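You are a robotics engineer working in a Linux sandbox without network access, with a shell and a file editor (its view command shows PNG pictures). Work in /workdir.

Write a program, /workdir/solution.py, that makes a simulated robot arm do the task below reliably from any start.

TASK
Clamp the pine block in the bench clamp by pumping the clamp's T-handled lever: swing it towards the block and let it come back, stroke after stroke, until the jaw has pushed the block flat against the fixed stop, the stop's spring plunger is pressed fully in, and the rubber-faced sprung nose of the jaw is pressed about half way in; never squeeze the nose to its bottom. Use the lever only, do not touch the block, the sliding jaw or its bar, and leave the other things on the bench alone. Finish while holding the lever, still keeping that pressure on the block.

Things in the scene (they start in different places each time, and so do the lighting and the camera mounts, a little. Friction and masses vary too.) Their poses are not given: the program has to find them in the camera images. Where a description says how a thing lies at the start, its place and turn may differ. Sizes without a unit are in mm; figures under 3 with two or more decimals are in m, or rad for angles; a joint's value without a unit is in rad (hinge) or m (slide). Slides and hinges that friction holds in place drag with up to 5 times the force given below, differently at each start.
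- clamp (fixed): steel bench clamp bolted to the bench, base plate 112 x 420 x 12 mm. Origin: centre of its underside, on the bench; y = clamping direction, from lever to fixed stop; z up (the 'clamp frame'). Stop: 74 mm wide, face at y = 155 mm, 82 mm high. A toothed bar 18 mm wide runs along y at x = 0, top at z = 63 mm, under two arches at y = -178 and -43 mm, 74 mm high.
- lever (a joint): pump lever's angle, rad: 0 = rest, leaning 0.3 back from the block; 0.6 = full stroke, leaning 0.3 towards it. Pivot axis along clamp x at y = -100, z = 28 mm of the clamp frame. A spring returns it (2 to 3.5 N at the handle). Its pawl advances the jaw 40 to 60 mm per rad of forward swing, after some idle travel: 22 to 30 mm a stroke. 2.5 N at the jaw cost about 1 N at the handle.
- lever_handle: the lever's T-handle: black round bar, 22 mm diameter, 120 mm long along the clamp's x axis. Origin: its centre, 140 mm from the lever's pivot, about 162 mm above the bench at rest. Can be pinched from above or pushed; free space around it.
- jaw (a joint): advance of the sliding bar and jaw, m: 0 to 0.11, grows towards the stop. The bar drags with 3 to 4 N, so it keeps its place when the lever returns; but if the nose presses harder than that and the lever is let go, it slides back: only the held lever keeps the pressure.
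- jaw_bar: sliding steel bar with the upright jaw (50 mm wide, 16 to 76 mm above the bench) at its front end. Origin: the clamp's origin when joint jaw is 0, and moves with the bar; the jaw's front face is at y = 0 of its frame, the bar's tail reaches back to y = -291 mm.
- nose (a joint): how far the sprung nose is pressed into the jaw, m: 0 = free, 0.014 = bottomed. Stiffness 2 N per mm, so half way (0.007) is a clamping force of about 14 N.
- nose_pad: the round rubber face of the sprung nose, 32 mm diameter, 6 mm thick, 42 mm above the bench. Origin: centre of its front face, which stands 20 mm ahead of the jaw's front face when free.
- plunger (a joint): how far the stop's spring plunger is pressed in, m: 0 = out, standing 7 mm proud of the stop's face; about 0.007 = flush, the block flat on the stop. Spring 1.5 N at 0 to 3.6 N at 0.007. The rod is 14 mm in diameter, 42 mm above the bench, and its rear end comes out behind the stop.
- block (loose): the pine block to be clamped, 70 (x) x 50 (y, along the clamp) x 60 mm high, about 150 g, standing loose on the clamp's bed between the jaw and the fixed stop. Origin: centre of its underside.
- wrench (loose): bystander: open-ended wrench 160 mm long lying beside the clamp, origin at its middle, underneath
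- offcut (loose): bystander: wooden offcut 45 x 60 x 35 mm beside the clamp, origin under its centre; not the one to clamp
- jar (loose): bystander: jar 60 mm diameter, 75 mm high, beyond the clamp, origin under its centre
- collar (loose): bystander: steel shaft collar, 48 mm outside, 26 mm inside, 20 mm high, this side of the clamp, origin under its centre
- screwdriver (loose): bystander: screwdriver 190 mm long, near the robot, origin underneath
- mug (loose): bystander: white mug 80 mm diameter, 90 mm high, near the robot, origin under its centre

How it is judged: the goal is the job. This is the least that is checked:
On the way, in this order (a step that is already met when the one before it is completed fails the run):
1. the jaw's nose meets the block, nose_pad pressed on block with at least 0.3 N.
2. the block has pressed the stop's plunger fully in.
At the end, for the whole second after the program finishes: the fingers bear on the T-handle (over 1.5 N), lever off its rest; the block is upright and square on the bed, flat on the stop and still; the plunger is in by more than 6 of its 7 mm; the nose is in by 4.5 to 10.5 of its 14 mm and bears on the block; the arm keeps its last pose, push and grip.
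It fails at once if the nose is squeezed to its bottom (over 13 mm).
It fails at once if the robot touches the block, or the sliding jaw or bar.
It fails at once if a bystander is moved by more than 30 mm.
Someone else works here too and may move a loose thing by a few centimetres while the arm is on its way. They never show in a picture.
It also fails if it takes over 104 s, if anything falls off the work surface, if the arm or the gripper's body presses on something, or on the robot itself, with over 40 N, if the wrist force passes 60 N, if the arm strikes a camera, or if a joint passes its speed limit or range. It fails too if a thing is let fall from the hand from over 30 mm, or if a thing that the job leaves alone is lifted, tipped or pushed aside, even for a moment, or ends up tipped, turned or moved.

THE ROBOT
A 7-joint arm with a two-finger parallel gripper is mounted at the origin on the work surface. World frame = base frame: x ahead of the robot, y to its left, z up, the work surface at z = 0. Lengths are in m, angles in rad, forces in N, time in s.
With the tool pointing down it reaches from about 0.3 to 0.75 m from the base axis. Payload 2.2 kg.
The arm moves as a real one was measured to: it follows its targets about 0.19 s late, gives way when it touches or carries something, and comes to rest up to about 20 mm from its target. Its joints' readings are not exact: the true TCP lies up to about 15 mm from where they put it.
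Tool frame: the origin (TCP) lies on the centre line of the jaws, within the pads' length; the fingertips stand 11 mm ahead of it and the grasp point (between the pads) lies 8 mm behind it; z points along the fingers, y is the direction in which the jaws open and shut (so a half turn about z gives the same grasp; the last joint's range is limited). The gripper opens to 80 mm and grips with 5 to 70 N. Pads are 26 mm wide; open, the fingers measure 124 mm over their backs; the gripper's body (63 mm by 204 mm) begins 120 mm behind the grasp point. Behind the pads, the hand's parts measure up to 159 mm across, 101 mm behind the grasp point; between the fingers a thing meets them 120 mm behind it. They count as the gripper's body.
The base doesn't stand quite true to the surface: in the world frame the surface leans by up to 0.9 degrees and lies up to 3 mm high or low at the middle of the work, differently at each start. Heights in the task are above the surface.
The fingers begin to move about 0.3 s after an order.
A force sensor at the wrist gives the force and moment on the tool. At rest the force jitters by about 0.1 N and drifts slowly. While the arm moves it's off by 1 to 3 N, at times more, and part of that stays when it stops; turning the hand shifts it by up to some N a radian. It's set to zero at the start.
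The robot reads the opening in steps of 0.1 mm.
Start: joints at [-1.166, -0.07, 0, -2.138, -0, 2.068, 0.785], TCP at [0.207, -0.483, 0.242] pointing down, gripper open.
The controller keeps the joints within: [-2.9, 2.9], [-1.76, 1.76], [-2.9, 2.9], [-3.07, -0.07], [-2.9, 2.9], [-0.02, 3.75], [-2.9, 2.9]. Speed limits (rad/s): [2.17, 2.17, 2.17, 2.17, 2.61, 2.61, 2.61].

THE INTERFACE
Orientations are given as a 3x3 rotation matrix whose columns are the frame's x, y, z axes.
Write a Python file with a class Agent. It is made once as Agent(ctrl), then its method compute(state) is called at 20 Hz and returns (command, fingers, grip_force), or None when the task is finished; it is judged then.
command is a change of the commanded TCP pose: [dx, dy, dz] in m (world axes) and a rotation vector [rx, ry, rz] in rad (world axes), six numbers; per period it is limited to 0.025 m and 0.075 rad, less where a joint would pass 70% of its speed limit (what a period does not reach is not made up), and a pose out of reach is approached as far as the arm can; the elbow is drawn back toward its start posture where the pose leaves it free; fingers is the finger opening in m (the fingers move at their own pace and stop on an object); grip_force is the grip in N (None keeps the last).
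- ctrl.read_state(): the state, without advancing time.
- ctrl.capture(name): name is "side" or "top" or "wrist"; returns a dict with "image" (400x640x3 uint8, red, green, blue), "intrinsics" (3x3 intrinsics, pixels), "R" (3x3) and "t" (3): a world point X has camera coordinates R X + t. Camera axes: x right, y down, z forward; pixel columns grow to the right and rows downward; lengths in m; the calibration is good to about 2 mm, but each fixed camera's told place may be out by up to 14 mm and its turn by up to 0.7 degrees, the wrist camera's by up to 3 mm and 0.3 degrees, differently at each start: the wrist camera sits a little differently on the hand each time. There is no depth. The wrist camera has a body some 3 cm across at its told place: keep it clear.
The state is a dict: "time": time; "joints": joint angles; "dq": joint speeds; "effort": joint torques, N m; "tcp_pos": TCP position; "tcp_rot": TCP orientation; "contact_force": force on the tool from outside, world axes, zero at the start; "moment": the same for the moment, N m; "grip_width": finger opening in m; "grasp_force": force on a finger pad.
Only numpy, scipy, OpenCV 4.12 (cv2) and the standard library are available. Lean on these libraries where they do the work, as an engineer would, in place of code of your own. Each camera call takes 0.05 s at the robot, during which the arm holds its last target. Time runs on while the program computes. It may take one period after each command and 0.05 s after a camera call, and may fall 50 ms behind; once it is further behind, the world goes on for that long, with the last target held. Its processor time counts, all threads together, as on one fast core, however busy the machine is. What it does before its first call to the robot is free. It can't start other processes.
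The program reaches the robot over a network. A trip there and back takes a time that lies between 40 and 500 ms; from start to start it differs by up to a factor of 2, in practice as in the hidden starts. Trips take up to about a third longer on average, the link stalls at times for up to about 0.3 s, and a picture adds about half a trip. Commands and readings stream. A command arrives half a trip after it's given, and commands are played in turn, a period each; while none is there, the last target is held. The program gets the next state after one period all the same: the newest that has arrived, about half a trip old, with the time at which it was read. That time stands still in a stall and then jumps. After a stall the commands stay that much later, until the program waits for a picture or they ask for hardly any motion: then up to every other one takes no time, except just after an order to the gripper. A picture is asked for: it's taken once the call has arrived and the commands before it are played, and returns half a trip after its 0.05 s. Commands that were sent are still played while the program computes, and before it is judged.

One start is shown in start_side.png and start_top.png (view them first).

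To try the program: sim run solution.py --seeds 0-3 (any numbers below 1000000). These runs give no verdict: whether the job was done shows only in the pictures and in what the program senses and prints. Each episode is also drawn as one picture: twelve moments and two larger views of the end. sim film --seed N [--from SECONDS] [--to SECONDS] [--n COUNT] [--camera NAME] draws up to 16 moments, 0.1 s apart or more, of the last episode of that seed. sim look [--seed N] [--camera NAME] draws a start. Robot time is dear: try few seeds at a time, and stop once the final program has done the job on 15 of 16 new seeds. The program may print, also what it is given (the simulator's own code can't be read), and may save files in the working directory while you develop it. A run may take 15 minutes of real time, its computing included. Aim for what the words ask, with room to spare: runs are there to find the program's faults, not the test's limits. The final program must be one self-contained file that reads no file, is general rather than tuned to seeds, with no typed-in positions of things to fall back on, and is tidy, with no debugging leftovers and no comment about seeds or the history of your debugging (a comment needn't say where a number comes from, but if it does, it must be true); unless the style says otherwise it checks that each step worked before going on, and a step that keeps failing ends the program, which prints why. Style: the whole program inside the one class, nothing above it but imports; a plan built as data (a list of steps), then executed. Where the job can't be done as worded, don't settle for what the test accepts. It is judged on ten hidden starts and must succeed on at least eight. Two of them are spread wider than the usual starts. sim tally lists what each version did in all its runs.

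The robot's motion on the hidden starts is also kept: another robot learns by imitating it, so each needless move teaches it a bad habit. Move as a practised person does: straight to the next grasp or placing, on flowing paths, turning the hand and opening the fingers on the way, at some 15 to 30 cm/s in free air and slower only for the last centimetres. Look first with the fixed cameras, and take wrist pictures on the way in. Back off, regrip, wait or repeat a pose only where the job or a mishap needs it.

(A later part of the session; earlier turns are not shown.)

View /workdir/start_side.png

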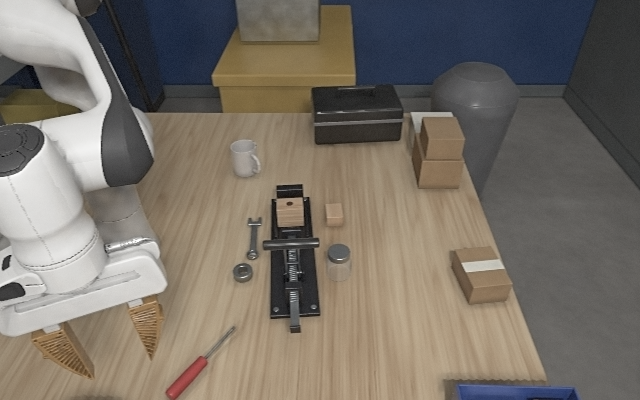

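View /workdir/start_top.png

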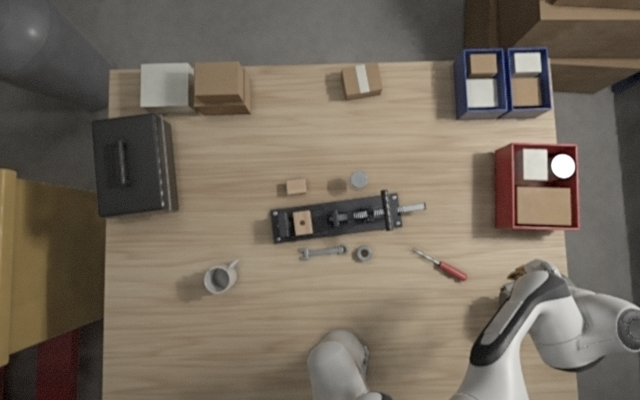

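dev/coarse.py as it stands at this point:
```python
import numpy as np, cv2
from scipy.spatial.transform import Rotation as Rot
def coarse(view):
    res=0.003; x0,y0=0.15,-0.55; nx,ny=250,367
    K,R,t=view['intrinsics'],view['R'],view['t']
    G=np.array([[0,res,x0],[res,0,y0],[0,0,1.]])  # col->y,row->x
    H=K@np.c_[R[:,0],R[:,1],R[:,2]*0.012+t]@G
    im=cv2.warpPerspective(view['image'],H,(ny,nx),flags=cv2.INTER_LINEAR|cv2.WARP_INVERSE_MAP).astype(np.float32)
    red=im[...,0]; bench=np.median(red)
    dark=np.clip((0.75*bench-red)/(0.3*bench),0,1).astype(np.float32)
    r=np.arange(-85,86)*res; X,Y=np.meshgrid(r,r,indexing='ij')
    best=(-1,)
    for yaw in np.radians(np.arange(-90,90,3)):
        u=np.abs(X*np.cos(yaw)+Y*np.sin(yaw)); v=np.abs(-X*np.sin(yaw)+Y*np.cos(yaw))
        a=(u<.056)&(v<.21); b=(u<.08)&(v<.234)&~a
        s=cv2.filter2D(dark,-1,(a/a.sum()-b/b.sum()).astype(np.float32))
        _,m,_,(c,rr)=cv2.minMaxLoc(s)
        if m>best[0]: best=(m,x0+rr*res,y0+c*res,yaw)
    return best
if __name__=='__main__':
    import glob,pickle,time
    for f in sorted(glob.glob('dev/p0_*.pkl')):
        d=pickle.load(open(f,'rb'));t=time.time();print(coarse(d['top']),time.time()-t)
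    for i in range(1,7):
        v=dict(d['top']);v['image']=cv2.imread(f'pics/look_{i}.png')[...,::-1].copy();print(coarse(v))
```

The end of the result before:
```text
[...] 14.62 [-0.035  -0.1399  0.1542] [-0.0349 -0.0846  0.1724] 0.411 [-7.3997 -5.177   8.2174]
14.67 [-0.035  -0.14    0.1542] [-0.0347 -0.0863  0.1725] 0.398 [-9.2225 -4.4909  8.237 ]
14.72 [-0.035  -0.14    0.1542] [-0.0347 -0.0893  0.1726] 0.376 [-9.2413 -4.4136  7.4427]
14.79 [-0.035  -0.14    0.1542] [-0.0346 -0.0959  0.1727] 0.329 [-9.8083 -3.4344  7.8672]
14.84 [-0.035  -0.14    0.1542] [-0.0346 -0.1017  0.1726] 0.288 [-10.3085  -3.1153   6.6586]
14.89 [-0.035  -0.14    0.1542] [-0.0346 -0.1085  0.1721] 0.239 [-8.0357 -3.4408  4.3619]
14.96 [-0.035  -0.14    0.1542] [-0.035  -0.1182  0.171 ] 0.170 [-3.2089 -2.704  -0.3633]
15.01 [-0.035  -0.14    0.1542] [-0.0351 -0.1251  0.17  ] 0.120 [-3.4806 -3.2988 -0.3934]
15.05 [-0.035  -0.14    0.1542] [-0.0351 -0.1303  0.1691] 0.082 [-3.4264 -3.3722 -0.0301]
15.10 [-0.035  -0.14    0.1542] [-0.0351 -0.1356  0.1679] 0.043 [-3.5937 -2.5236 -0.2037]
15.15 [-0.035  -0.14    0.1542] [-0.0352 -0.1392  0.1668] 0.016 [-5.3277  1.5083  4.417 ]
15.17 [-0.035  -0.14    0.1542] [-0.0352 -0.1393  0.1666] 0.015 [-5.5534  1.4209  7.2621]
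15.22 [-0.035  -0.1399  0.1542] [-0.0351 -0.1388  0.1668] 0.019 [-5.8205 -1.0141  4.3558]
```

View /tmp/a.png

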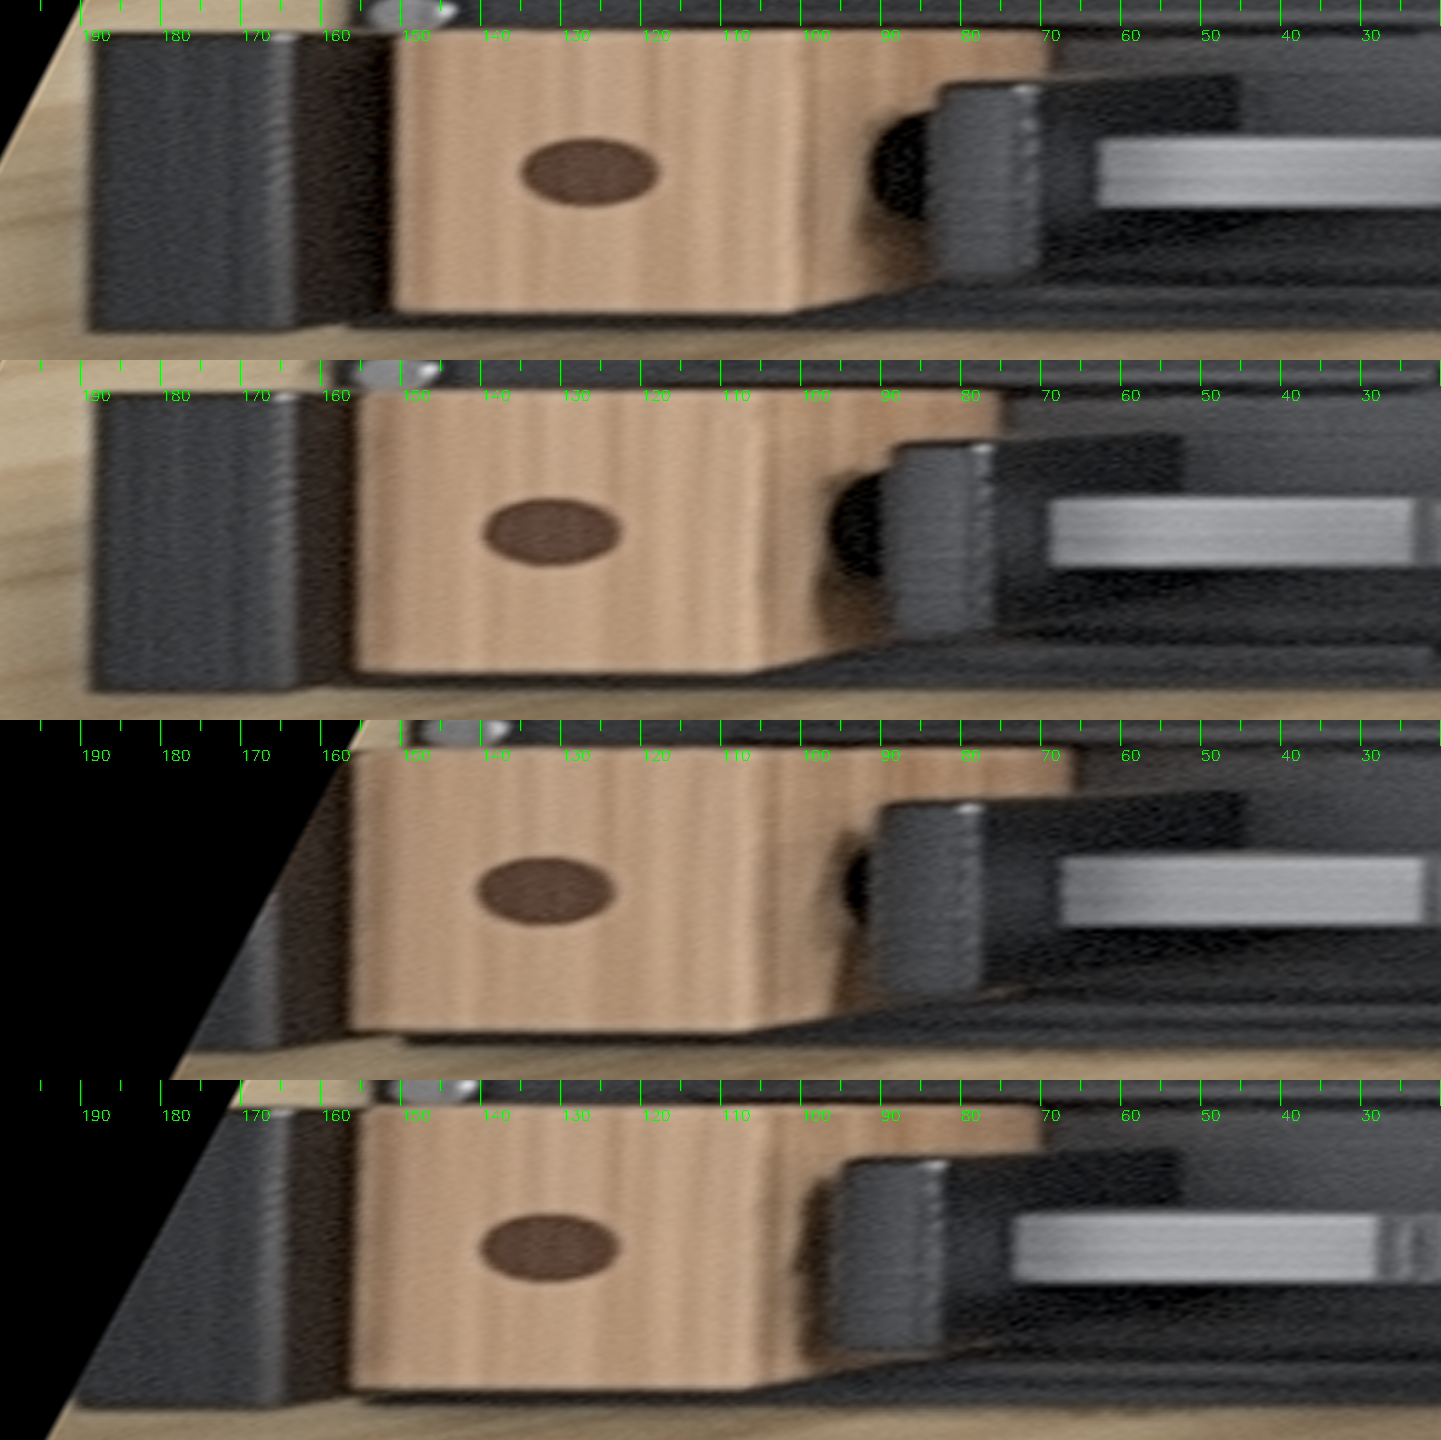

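```bash
cd /workdir; cat > solution.py <<'E'
import cv2
import numpy as np
from scipy.ndimage import gaussian_filter1d
from scipy.optimize import least_squares
from scipy.spatial.transform import Rotation


class Agent:
    """Clamps the block by pinching the clamp's T-handle and pumping it.

    The top camera finds the clamp and the wrist camera places it exactly. The
    bar's drag is too uncertain for the wrist force to tell the clamping force,
    so the jaw and the nose are read from a wrist picture after each stroke.
    A step is a generator of robot commands that raises RuntimeError if it fails.
    Units are m, rad, N and s; a pose of the clamp is (Rotation, origin).
    """

    PERIOD = 0.05
    ATTEMPTS = 3
    DEADLINE = 95.0

    # The clamp, in its own frame.
    PLATE = (0.056, 0.210, 0.012)       # half width, half length, thickness
    STOP_FACE, STOP_BACK, STOP_TOP = 0.155, 0.180, 0.082
    PIVOT = np.array([0.0, -0.100, 0.028])
    LEVER_LENGTH, LEVER_LEAN, HANDLE_RADIUS = 0.140, 0.3, 0.011
    BAR_TOP, JAW_THICKNESS, JAW_TRAVEL = 0.063, 0.0135, 0.110
    BLOCK_DEPTH, BLOCK_TOP = 0.050, 0.072
    BLOCK_GLARE = 0.0015                # its bright far edge shows this much too far
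    NOSE_LENGTH = 0.020
    NOSE_GOAL, NOSE_BAND = 0.007, (0.0060, 0.0088)
    JAW_GOAL = STOP_FACE - BLOCK_DEPTH - NOSE_LENGTH + NOSE_GOAL

    # The hold: beside the lever's arms, tipped so that the camera sees the stop.
    HOLD_ASIDE, HOLD_DEPTH, HOLD_TILT = 0.035, 0.012, 0.08
    HOVER, OPENING, GRIP = 0.085, 0.060, 12.0
    FORCE_LIMIT = 35.0

    # The strokes, as lever angles.
    BACK, IDLE, FULL = 0.02, 0.12, 0.57
    LAST_USUAL, LAST_MOST = 0.46, 0.53
    GAIN_RANGE = (0.035, 0.065)         # jaw advance per rad of working swing
    NOSE_GIVE = 2.6                     # arm and pawl yield this far per m of nose

    def __init__(self, ctrl):
        self.ctrl = ctrl
        self.state = None
        self.target_pos = self.target_rot = None
        self.fingers = self.OPENING
        self.force_zero = np.zeros(3)
        self.clamp = None
        self.rest_error = np.zeros(3)   # where the arm stops, less where it is sent
        self.jaw = None
        self.gain = self.GAIN_RANGE[1]
        self.lead = 0.018               # the soft arm is sent this far past a stroke's end
        self.sent = (0.0, 0.0)          # lever angle and lead last commanded
        self.peak = 0.0                 # largest lever angle of the present stroke
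        self.plan = [
            # name, step, recovery after a failure, step to go on from then
            ("find the clamp", self.find_clamp, self.pause, "find the clamp"),
            ("reach over the handle", self.reach, self.pause, "reach over the handle"),
            ("pinch the handle", self.pinch, self.let_go, "reach over the handle"),
            ("pump the jaw forward", self.pump, self.let_go, "reach over the handle"),
            ("press the nose half way in", self.press, self.let_go, "reach over the handle"),
        ]
        self.commands = self.execute()

    def compute(self, state):
        self.state = state
        if self.target_pos is None:
            self.target_pos = np.array(state["tcp_pos"])
            self.target_rot = Rotation.from_matrix(state["tcp_rot"])
        if state["time"] > self.DEADLINE:
            print("Giving up: out of time.")
            return None
        return next(self.commands, None)

    def execute(self):
        """Run the plan, going back after a failure until a step has failed too often."""
        names = [entry[0] for entry in self.plan]
        failures = dict.fromkeys(names, 0)
        index = 0
        while index < len(self.plan):
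            name, step, recover, resume = self.plan[index]
            try:
                yield from step()
                index += 1
            except RuntimeError as reason:
                failures[name] += 1
                if failures[name] == self.ATTEMPTS:
                    print(f"Giving up: could not {name}: {reason}.")
                    return
                print(f"Could not {name}: {reason}. Trying again.")
                yield from recover()
                index = names.index(resume)

    # ------------------------------------------------------------------ steps

    def find_clamp(self):
        self.clamp = self.match_plate(self.picture("top"))
        yield from ()

    def reach(self):
        """Go above the handle and place the clamp and its jaw with the wrist camera."""
        goal = self.hold_point(0.0) + [0, 0, self.HOVER]
        bend = goal + 0.25 * (self.target_pos - goal)
        bend[2] += 0.08 * np.linalg.norm(self.target_pos - goal)
        yield from self.travel(self.curve(bend, goal), 0.30, 0.45, self.hold_rotation())
        view = self.picture("wrist")
        rough = self.search_outline(view, self.clamp)
        self.clamp = self.fit_outline(view, rough, with_handle=True)
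        self.jaw = self.read_jaw(view, self.clamp)

    def pinch(self):
        """Come down astride the handle, closing the fingers on arrival."""
        goal = self.hold_point(0.0)
        bend = goal + [0, 0, self.HOVER / 2]
        self.force_zero = np.array(self.state["contact_force"])
        descent = list(self.travel(self.curve(bend, goal), 0.16, 0.4, self.hold_rotation()))
        for count, command in enumerate(descent):
            if len(descent) - count <= 3:
                self.fingers = 0.0
            yield command[0], self.fingers, self.GRIP
        self.sent = (0.0, 0.0)
        for _ in range(round(2.5 / self.PERIOD)):
            if self.state["grasp_force"] > 0.4 * self.GRIP:
                break
            yield from self.pause(self.PERIOD)
        miss = self.state["tcp_pos"] - goal
        across, _, up = self.clamp[0].inv().apply(miss)
        if abs(across) > 0.016 or not -0.010 < up < 0.009:
            self.rest_error += miss
            raise RuntimeError(f"the hand stopped {1000 * np.linalg.norm(miss):.0f} mm off")
        self.check_hold()

    def pump(self):
        """Stroke and return until one more stroke can finish the job."""
        while self.JAW_GOAL - self.jaw > self.advance(self.LAST_MOST):
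            start, aim = self.jaw, self.next_stroke()
            yield from self.swing(aim, self.lead, 0.16)
            yield from self.pause(0.15)
            jaw, nose, short, _ = self.gauge()
            angle = self.peak = self.lever_angle()
            if jaw - start < 0.3 * self.advance(angle):
                raise RuntimeError("the jaw does not follow the lever")
            if nose > self.NOSE_BAND[0] and short > 0.004:
                raise RuntimeError("the block sticks short of the stop")
            self.gain = np.clip((jaw - start) / max(angle - self.IDLE, 0.05), *self.GAIN_RANGE)
            yield from self.swing(self.BACK, 0.0, 0.19)
            self.jaw = jaw + self.gain * (self.peak - angle)
            self.lead = np.clip(self.lead + self.LEVER_LENGTH * (aim - self.peak), 0.0, 0.06)

    def press(self):
        """Make the last stroke, trim it by the nose's reading and keep holding."""
        angle = self.IDLE + (self.JAW_GOAL - self.jaw) / self.gain
        lead = self.lead + self.NOSE_GIVE * self.NOSE_GOAL
        for _ in range(6):
            yield from self.swing(angle, lead, 0.13)
            yield from self.pause(0.4)
            self.jaw, nose, short, skew = self.gauge()
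            if self.NOSE_BAND[0] <= nose <= self.NOSE_BAND[1]:
                break
            if self.lever_angle() > self.FULL + 0.02 and nose < self.NOSE_GOAL:
                raise RuntimeError("the lever ran out of stroke")
            lack = np.clip(self.NOSE_GOAL - nose, -0.003, 0.004)
            angle += lack / self.gain
            lead += lack * self.NOSE_GIVE
        else:
            raise RuntimeError(f"the nose stays at {1000 * nose:.1f} mm")
        if short > 0.003 or abs(skew) > 0.08:
            raise RuntimeError("the block is not flat on the stop")
        print(f"Clamped: nose in {1000 * nose:.1f} mm, jaw at {1000 * self.jaw:.1f} mm, "
              f"lever held at {self.lever_angle():.2f} rad.")

    def let_go(self):
        """Bring the lever back if it is held, open the fingers and rise clear."""
        if self.holding():
            yield from self.swing(self.BACK, 0.0, 0.15, checked=False)
        self.fingers = self.OPENING
        yield from self.pause(0.6)
        goal = self.target_pos + [0, 0, self.HOVER]
        yield from self.travel(self.curve((self.target_pos + goal) / 2, goal), 0.15, 0.3)

    # ---------------------------------------------------------------- strokes

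    def advance(self, angle):
        """How far a stroke to this lever angle moves the jaw."""
        return self.gain * max(angle - self.IDLE, 0.0)

    def next_stroke(self):
        """Lever angle that shares the way evenly among as few strokes as will do."""
        way = self.JAW_GOAL - self.jaw
        count = np.ceil((way - self.advance(self.LAST_MOST)) / self.advance(self.FULL))
        share = max((way - self.advance(self.LAST_USUAL)) / count, way / (count + 2))
        return min(self.IDLE + share / self.gain, self.FULL)

    def handle_centre(self, angle):
        lean = angle - self.LEVER_LEAN
        return self.PIVOT + self.LEVER_LENGTH * np.array([0.0, np.sin(lean), np.cos(lean)])

    def side(self):
        """+1 or -1: the way along the clamp's x that leads away from the robot."""
        turn, origin = self.clamp
        return np.copysign(1.0, turn.apply([1.0, 0, 0]) @ origin)

    def hold_rotation(self):
        down = Rotation.from_matrix(np.diag([self.side(), -self.side(), -1.0]))
        return self.clamp[0] * Rotation.from_euler("x", self.HOLD_TILT) * down

    def hold_point(self, angle, lead=0.0):
        """TCP target for a lever angle. The hand rises as the handle rolls on its pad."""
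        drop = self.HOLD_DEPTH - self.HANDLE_RADIUS * angle
        offset = [-self.side() * self.HOLD_ASIDE, lead + drop * self.HOLD_TILT, -drop]
        turn, origin = self.clamp
        return origin + turn.apply(self.handle_centre(angle) + offset) - self.rest_error

    def lever_angle(self):
        turn, origin = self.clamp
        ahead = turn.inv().apply(self.state["tcp_pos"] - origin)[1] - self.PIVOT[1]
        return self.LEVER_LEAN + np.arcsin(np.clip(ahead / self.LEVER_LENGTH, -1, 1))

    def holding(self):
        return abs(self.state["grip_width"] - 2 * self.HANDLE_RADIUS) < 0.007

    def check_hold(self):
        if not self.holding():
            raise RuntimeError("the handle is not between the fingers")
        if np.linalg.norm(self.state["contact_force"] - self.force_zero) > self.FORCE_LIMIT:
            raise RuntimeError("the lever resists too hard")

    def swing(self, angle, lead, speed, checked=True):
        """Lead the held handle along its arc."""
        arc = np.linspace(self.sent, (angle, lead), 20)
        path = np.array([self.hold_point(*point) for point in arc])
        for command in self.travel(path, speed, 0.3):
            self.sent = arc[np.linalg.norm(path - self.target_pos, axis=1).argmin()]
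            yield command
            self.peak = max(self.peak, self.lever_angle())
            if checked:
                self.check_hold()

    # ----------------------------------------------------------------- motion

    def curve(self, bend, goal):
        """Quadratic Bezier path from the present target."""
        u = np.linspace(0, 1, 40)[:, None]
        return (1 - u) ** 2 * self.target_pos + 2 * u * (1 - u) * bend + u ** 2 * goal

    def travel(self, path, speed, ramp, rotation=None):
        """Follow a path with smooth speed ramps, turning the hand on the way."""
        first = self.target_rot
        turn = np.zeros(3) if rotation is None else (rotation * first.inv()).as_rotvec()
        along = np.r_[0, np.linalg.norm(np.diff(path, axis=0), axis=1).cumsum()]
        cruise = max(along[-1] / speed, np.linalg.norm(turn) / 0.9, self.PERIOD)
        pace = np.convolve(np.ones(int(np.ceil(cruise / self.PERIOD))),
                           np.hanning(round(ramp / self.PERIOD) + 3)[1:-1])
        for done in pace.cumsum() / pace.sum():
            pos = np.array([np.interp(done * along[-1], along, axis) for axis in path.T])
            rot = Rotation.from_rotvec(done * turn) * first
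            change = np.r_[pos - self.target_pos, (rot * self.target_rot.inv()).as_rotvec()]
            self.target_pos, self.target_rot = pos, rot
            yield change, self.fingers, self.GRIP

    def pause(self, seconds=0.3):
        for _ in range(round(seconds / self.PERIOD)):
            yield np.zeros(6), self.fingers, self.GRIP

    # ----------------------------------------------------------------- vision

    def picture(self, camera):
        view = self.ctrl.capture(camera)
        self.state = self.ctrl.read_state()
        return view

    def gauge(self):
        """Look along the clamp: jaw advance, nose depth, block's gap to the stop, its skew."""
        for left in reversed(range(self.ATTEMPTS)):
            view = self.picture("wrist")
            self.check_hold()
            try:
                pose = self.fit_outline(view, self.clamp, with_handle=False)
                jaw = self.read_jaw(view, pose)
                far_face, skew = self.read_block(view, pose, jaw)
            except RuntimeError:
                if left:
                    continue
                raise
            nose = jaw + self.NOSE_LENGTH + self.BLOCK_DEPTH - far_face
            return jaw, nose, self.STOP_FACE - far_face, skew

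    @staticmethod
    def project(view, pose, points):
        """Pixels of points given in the clamp frame."""
        turn, origin = pose
        seen = (points @ turn.as_matrix().T + origin) @ view["R"].T + view["t"]
        seen = seen @ view["intrinsics"].T
        return seen[..., :2] / seen[..., 2:]

    @staticmethod
    def sample(image, pixels):
        return cv2.remap(image, pixels.astype(np.float32), None, cv2.INTER_LINEAR,
                         borderMode=cv2.BORDER_REPLICATE)

    @staticmethod
    def woodness(view):
        """0 on steel, 1 on wood, lit or in shadow."""
        red, _, blue = cv2.split(cv2.GaussianBlur(view["image"].astype(np.float32), (0, 0), 0.6))
        return np.clip((red - blue) / (red + blue + 20) / 0.14, 0, 1)

    def match_plate(self, view):
        """Rough pose of the clamp: the dark rectangle on the bench within the arm's reach."""
        half_x, half_y, top = self.PLATE
        cell, rim = 0.005, 0.025
        x, y = np.meshgrid(np.arange(0.1, 0.95, cell), np.arange(-0.6, 0.6, cell), indexing="ij")
        world = (Rotation.identity(), np.zeros(3))
        red = cv2.GaussianBlur(view["image"][..., 0].astype(np.float32), (0, 0), 0.7)
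        bench = self.sample(red, self.project(view, world, np.dstack([x, y, np.full_like(x, top)])))
        level = np.median(bench)
        dark = np.clip((0.75 * level - bench) / (0.3 * level), 0, 1)
        span = cell * np.arange(-50, 51)
        dx, dy = np.meshgrid(span, span, indexing="ij")
        best = (-1.0, None, None)
        for yaw in np.radians(np.arange(-90, 90, 3)):
            across = np.abs(dx * np.cos(yaw) + dy * np.sin(yaw))
            along = np.abs(dy * np.cos(yaw) - dx * np.sin(yaw))
            plate = (across < half_x) & (along < half_y)
            around = (across < half_x + rim) & (along < half_y + rim) & ~plate
            scores = cv2.filter2D(dark, -1, np.float32(plate / plate.sum() - around / around.sum()))
            _, score, _, (column, row) = cv2.minMaxLoc(scores)
            if score > best[0]:
                best = (score, yaw, np.array([x[row, column], y[row, column], 0.0]))
        score, yaw, origin = best
        if score < 0.4:
            raise RuntimeError("no base plate shows in the top picture")
        # The pine block marks the stop's end.
        bed = np.linspace([0, 0.04, self.BLOCK_TOP], [0, self.STOP_FACE, self.BLOCK_TOP], 30)[None]
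        wood = self.woodness(view)
        poses = [(Rotation.from_euler("z", yaw + flip), origin) for flip in (0, np.pi)]
        return max(poses, key=lambda pose: self.sample(wood, self.project(view, pose, bed)).mean())

    def outline(self, view, pose, with_handle):
        """Points on the clamp's silhouette, their outward normals and their edges' names."""
        half_x, half_y, top = self.PLATE
        eye = pose[0].inv().apply(-view["R"].T @ view["t"] - pose[1])
        near = np.copysign(1.0, eye[0])
        back = (self.STOP_BACK, self.STOP_TOP)
        edges = [("front", [-0.033, *back], [0.033, *back], [0, 1, 0], 12),
                 ("front", [near * 0.044, half_y, top], [near * 0.053, half_y, top], [0, 1, 0], 4)]
        for s in (-1, 1):
            z = 0.0 if s * eye[0] > half_x else top
            edges += [("side", [s * half_x, -0.2, z], [s * half_x, 0.15, z], [s, 0, 0], 30),
                      ("rear", [s * 0.034, -half_y, top], [s * 0.052, -half_y, top], [0, -1, 0], 7)]
            if with_handle:
                centre = self.handle_centre(0.0)
                normal = s * np.cross([1, 0, 0], eye - centre)
                normal /= np.linalg.norm(normal)
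                rim = centre + self.HANDLE_RADIUS * normal
                edges.append(("handle", rim - [0.055, 0, 0], rim + [0.055, 0, 0], normal, 20))
        points = np.vstack([np.linspace(a, b, count) for _, a, b, _, count in edges])
        counts = [edge[4] for edge in edges]
        normals = np.repeat(np.array([edge[3] for edge in edges], float), counts, axis=0)
        return points, normals, np.repeat([edge[0] for edge in edges], counts)

    def search_outline(self, view, pose):
        """Shift and turn a rough pose until its outline has steel inside and wood outside."""
        wood = cv2.GaussianBlur(self.woodness(view), (0, 0), 1.5)
        points, normals, _ = self.outline(view, pose, with_handle=True)
        span = np.arange(-0.06, 0.061, 0.004)
        shifts = np.stack(np.meshgrid(span, span, [0.0]), axis=-1).reshape(-1, 1, 3)
        best = (-1.0, pose)
        for yaw in np.radians([-4, -2, 0, 2, 4]):
            turned = (Rotation.from_euler("z", yaw) * pose[0], pose[1])
            outside, inside = (
                self.sample(wood, self.project(view, turned, points + step * normals + shifts))
                for step in (0.005, -0.005))
            scores = (outside - inside).mean(axis=1)
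            if scores.max() > best[0]:
                shift = turned[0].apply(shifts[scores.argmax(), 0])
                best = (scores.max(), (turned[0], pose[1] + shift))
        return best[1]

    def fit_outline(self, view, pose, with_handle):
        """Refine a pose by fitting the outline to the dark-to-wood edges next to it."""
        wood = self.woodness(view)
        shade = cv2.GaussianBlur(view["image"][..., 0].astype(np.float32), (0, 0), 0.6) + 35 * wood
        size = np.array(wood.shape[::-1])
        spread = np.array([0.02 if with_handle else 0.002] * 3 + [0.005, 0.005, 0.05])

        def moved(change):
            return Rotation.from_rotvec(change[3:]) * pose[0], pose[1] + change[:3]

        change = np.zeros(6)
        for reach in (9, 4, 3):
            now = moved(change)
            points, normals, names = self.outline(view, now, with_handle)
            pixels = self.project(view, now, points)
            outward = self.project(view, now, points + 0.001 * normals) - pixels
            outward /= np.linalg.norm(outward, axis=1, keepdims=True)
            steps = np.arange(-reach - 3, reach + 3.1, 0.25)
            lines = pixels[:, None] + steps[:, None] * outward[:, None]
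            slope = 4 * gaussian_filter1d(self.sample(shade, lines), 2, axis=1, order=1)
            rows, at = np.arange(len(points)), slope[:, 12:-12].argmax(axis=1) + 12
            found = lines[rows, at]
            good = ((slope[rows, at] > 12) & (self.sample(wood, lines)[rows, at + 12] > 0.5)
                    & (found > 2).all(axis=1) & (found < size - 3).all(axis=1))

            def misses(change):
                return ((self.project(view, moved(change), points) - found) * outward).sum(axis=1)

            def residuals(change):
                return np.r_[np.arcsinh(2 * misses(change)[good]) / 2, change / spread]

            change = least_squares(residuals, change, x_scale=spread, loss="soft_l1",
                                   max_nfev=8).x
        fitted = names[good & (np.abs(misses(change)) < 1.5)]
        needed = {"side": 25, "rear": 4, "handle": 8 if with_handle else 0}
        if any((fitted == name).sum() < count for name, count in needed.items()):
            raise RuntimeError("the clamp's outline does not show in the wrist picture")
        return moved(change)

    def profile(self, view, pose, channel, xs, ys, z):
        """Brightness along the clamp's y at height z, averaged over x = xs[0] to xs[1]."""
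        x, y = np.meshgrid(np.linspace(*xs, 9), ys)
        pixels = self.project(view, pose, np.dstack([x, y, np.full_like(x, z)]))
        return self.sample(view["image"][..., channel].astype(np.float32), pixels).mean(axis=1)

    @staticmethod
    def falling_edge(ys, values, near):
        """Where a profile falls most steeply within 3 mm of near."""
        slope = gaussian_filter1d(values, 0.0008 / (ys[1] - ys[0]), order=1)
        return ys[np.where(np.abs(ys - near) < 0.003, slope, np.inf).argmin()]

    def read_jaw(self, view, pose):
        """Jaw advance, from where the bright bar ends at the back of the dark jaw."""
        ys = np.arange(-0.030, self.JAW_TRAVEL, 0.0001)
        bar, left, right = (self.profile(view, pose, 2, xs, ys, self.BAR_TOP)
                            for xs in ((-0.005, 0.005), (-0.018, -0.013), (0.013, 0.018)))
        stripe = np.maximum(bar - np.maximum(left, right), 0)
        drop = np.convolve(stripe, np.repeat([-1, 1], 120) / 120, "same")
        if drop.max() < 15:
            raise RuntimeError("the bar does not show in the wrist picture")
        return self.falling_edge(ys, bar, ys[drop.argmax()]) + self.JAW_THICKNESS

    def read_block(self, view, pose, jaw):
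        """Place and skew of the block's far face, from the top edge on both sides."""
        ys = np.arange(jaw + self.BLOCK_DEPTH, self.STOP_FACE + 0.010, 0.0001)
        faces = []
        for xs in ((-0.026, -0.014), (0.014, 0.026)):
            red = self.profile(view, pose, 0, xs, ys, self.BLOCK_TOP)
            fade = gaussian_filter1d(np.log(red + 20), 15, order=1)
            if 15 * fade.min() > -0.12:
                raise RuntimeError("the block does not show in the wrist picture")
            faces.append(self.falling_edge(ys, red, ys[fade.argmin()]) - self.BLOCK_GLARE)
        return np.mean(faces), (faces[1] - faces[0]) / 0.040
E
cat > dev/wrap.txt <<'E'


import pickle, time
_Base = Agent
class Agent(_Base):
    def __init__(s, ctrl):
        super().__init__(ctrl); s.log=[]; s.views=[]; s.tail=None
        np.set_printoptions(precision=1,suppress=True,linewidth=200)
    def picture(s,c):
        v=super().picture(c); s.views.append(dict(v,name=c,st=s.state,clamp=s.clamp,sent=s.sent)); return v
    def gauge(s):
        r=super().gauge(); R=s.clamp[0].inv()
        print('t %.1f sent %.3f lead %.1f th %.3f gain %.1f | jaw %.1f nose %.1f short %.1f skew %.3f'%(s.state['time'],s.sent[0],s.sent[1]*1e3,s.lever_angle(),s.gain*1e3,r[0]*1e3,r[1]*1e3,r[2]*1e3,r[3]),'off',1e3*R.apply(s.state['tcp_pos']-s.hold_point(s.lever_angle())),'F',R.apply(s.state['contact_force']-s.force_zero))
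        return r
    def pump(s):
        print('t %.1f pinched jaw %.1f th %.3f'%(s.state['time'],s.jaw*1e3,s.lever_angle()),'off',1e3*s.clamp[0].inv().apply(s.state['tcp_pos']-s.target_pos),'clamp',s.clamp[1]*1e3,s.clamp[0].as_rotvec(degrees=True))
        yield from super().pump()
    def after(s):
        yield from s.pause(.8)
        try: s.gauge()
        except RuntimeError as e: print(e)
    def compute(s,st):
        o=super().compute(st) if s.tail is None else None
        if o is None:
            s.tail=s.tail or s.after(); o=next(s.tail,None)
        s.log.append((st,s.target_pos.copy(),s.fingers))
        if o is None: pickle.dump((s.log,s.views,s.clamp),open('/workdir/dev/r_%d.pkl'%(time.time()*1e6),'wb'))
        return o
E
cat > dev/off.py <<'E'
import sys,pickle,glob,time,numpy as np,cv2;sys.path.insert(0,'.')
from solution import Agent
np.set_printoptions(precision=4,suppress=True,linewidth=200)
a=Agent(None)
log,V,_=pickle.load(open(sorted(glob.glob('dev/p2_*'))[-1],'rb'))
for i in range(1,7):
    v=dict(V[0]);v['image']=cv2.imread(f'pics/look_{i}.png')[...,::-1].copy();t=time.process_time();p=a.match_plate(v);print(p[0].as_rotvec(),p[1],time.process_time()-t)
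p=a.match_plate(V[0]);t=time.process_time();p=a.search_outline(V[1],p);print(p[1],time.process_time()-t);c=a.fit_outline(V[1],p,True);print(c[0].as_rotvec(),c[1],a.read_jaw(V[1],c),time.process_time()-t)
for i,v in enumerate(V[2:]):
    t=time.process_time()
    try:
        p=a.fit_outline(v,c,False);j=a.read_jaw(v,p);f,sk=a.read_block(v,p,j)
        print(i+2,'th %.2f jaw %.1f far %.1f nose %.1f skew %.3f'%(v['th'],j*1e3,f*1e3,(j+.07-f)*1e3,sk),p[1]-c[1],(p[0]*c[0].inv()).as_rotvec(),'%.3f'%(time.process_time()-t))
    except RuntimeError as e: print(i+2,e)
E
python dev/off.py
```

```text
[ 0.      0.     -0.3665] [ 0.585 -0.03   0.   ] 0.14175908999999987
[0.     0.     0.3142] [0.54 0.02 0.  ] 0.1344095999999999
[ 0.      0.     -0.2618] [0.565 0.075 0.   ] 0.12929789000000014
[0.     0.     0.0524] [0.595 0.06  0.   ] 0.12542332000000012
[ 0.      0.     -0.2618] [ 0.575 -0.01   0.   ] 0.12954959999999982
[ 0.      0.     -0.1571] [0.55 0.01 0.  ] 0.12679761000000012
[ 0.5836 -0.0464  0.    ] 0.08433023999999989
[ 0.0001 -0.0003 -0.3489] [ 0.5825 -0.0473  0.0028] 0.009799999999999842 0.10598463000000002
2 th 0.02 jaw 11.2 far 137.0 nose -55.8 skew 0.018 [-0.0003  0.0015 -0.0017] [-0.001   0.0004  0.0033] 0.018
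3 th 0.43 jaw 21.7 far 133.8 nose -42.1 skew 0.018 [0.0012 0.0027 0.0015] [ 0.0012 -0.0019  0.0027] 0.021
4 th 0.02 jaw 23.5 far 137.3 nose -43.8 skew 0.015 [-0.0002  0.0013 -0.002 ] [-0.0015  0.0004  0.003 ] 0.020
5 th 0.43 jaw 33.5 far 133.8 nose -30.3 skew 0.018 [0.0011 0.0027 0.0015] [ 0.001  -0.0025  0.003 ] 0.021
6 th 0.02 jaw 35.4 far 137.4 nose -32.0 skew 0.018 [-0.0002  0.0013 -0.0021] [-0.0005 -0.0001  0.0032] 0.019
7 th 0.43 jaw 45.5 far 133.7 nose -18.2 skew 0.018 [0.0011 0.0027 0.0015] [ 0.0004 -0.0027  0.0029] 0.020
8 th 0.02 jaw 47.6 far 137.5 nose -19.9 skew 0.018 [-0.0002  0.0013 -0.0021] [-0.0011  0.0003  0.0033] 0.019
9 th 0.43 jaw 57.5 far 133.7 nose -6.2 skew 0.020 [0.0012 0.0026 0.0016] [ 0.0007 -0.0025  0.0022] 0.021
10 th 0.02 jaw 59.5 far 137.3 nose -7.8 skew 0.020 [-0.0002  0.0012 -0.0019] [-0.0009  0.0002  0.003 ] 0.019
11 th 0.42 jaw 69.3 far 139.9 nose -0.6 skew 0.010 [0.0011 0.0025 0.0016] [ 0.0014 -0.0031  0.0022] 0.020
12 the block does not show in the wrist picture
13 th 0.06 jaw 71.2 far 143.4 nose -2.2 skew 0.010 [ 0.0002  0.0015 -0.0017] [-0.0012  0.0004  0.0026] 0.018
14 th 0.16 jaw 70.4 far 141.8 nose -1.4 skew 0.010 [ 0.0005  0.0017 -0.0004] [ 0.0017 -0.0029  0.0025] 0.020
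15 th 0.20 jaw 72.1 far 143.8 nose -1.7 skew 0.008 [ 0.0004  0.0018 -0.0009] [ 0.0003 -0.0015  0.0029] 0.020
16 th 0.32 jaw 76.2 far 146.8 nose -0.6 skew 0.012 [0.0009 0.0024 0.0011] [ 0.0026 -0.0019  0.0015] 0.020
17 th 0.42 jaw 80.7 far 150.0 nose 0.7 skew 0.010 [0.0012 0.0026 0.0015] [ 0.0012 -0.0029  0.0023] 0.019
18 th 0.52 jaw 86.6 far 154.5 nose 2.1 skew 0.010 [0.0014 0.0029 0.0017] [ 0.0004 -0.0029  0.0028] 0.020
19 the block does not show in the wrist picture
20 the block does not show in the wrist picture
21 the block does not show in the wrist picture
22 th 0.15 jaw 87.4 far 155.8 nose 1.6 skew 0.007 [0.0004 0.0017 0.0001] [ 0.0035 -0.0043  0.0029] 0.019
23 th 0.15 jaw 88.1 far 157.3 nose 0.8 skew 0.012 [ 0.0005  0.0016 -0.0009] [ 0.001  -0.0018  0.0024] 0.020
24 th 0.16 jaw 88.5 far 157.8 nose 0.7 skew 0.010 [ 0.0005  0.0017 -0.0012] [ 0.0002 -0.0012  0.0022] 0.019
25 th 0.18 jaw 89.6 far 158.1 nose 1.5 skew 0.012 [ 0.0006  0.0017 -0.0014] [ 0.0003 -0.0014  0.0025] 0.018
26 th 0.21 jaw 90.5 far 157.6 nose 2.9 skew 0.012 [ 0.0006  0.0019 -0.001 ] [ 0.0002 -0.0012  0.0028] 0.018
27 th 0.24 jaw 91.6 far 157.6 nose 4.0 skew 0.012 [ 0.0006  0.002  -0.0009] [ 0.0001 -0.0014  0.0027] 0.019
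28 th 0.27 jaw 93.1 far 157.7 nose 5.4 skew 0.010 [ 0.0006  0.002  -0.0009] [ 0.     -0.002   0.0029] 0.019
29 th 0.30 jaw 94.4 far 157.5 nose 6.9 skew 0.010 [ 0.0008  0.0021 -0.0007] [ 0.0002 -0.0016  0.0033] 0.018
30 th 0.31 jaw 94.4 far 157.5 nose 6.9 skew 0.010 [ 0.0008  0.0021 -0.0006] [-0.     -0.0018  0.0032] 0.019
```

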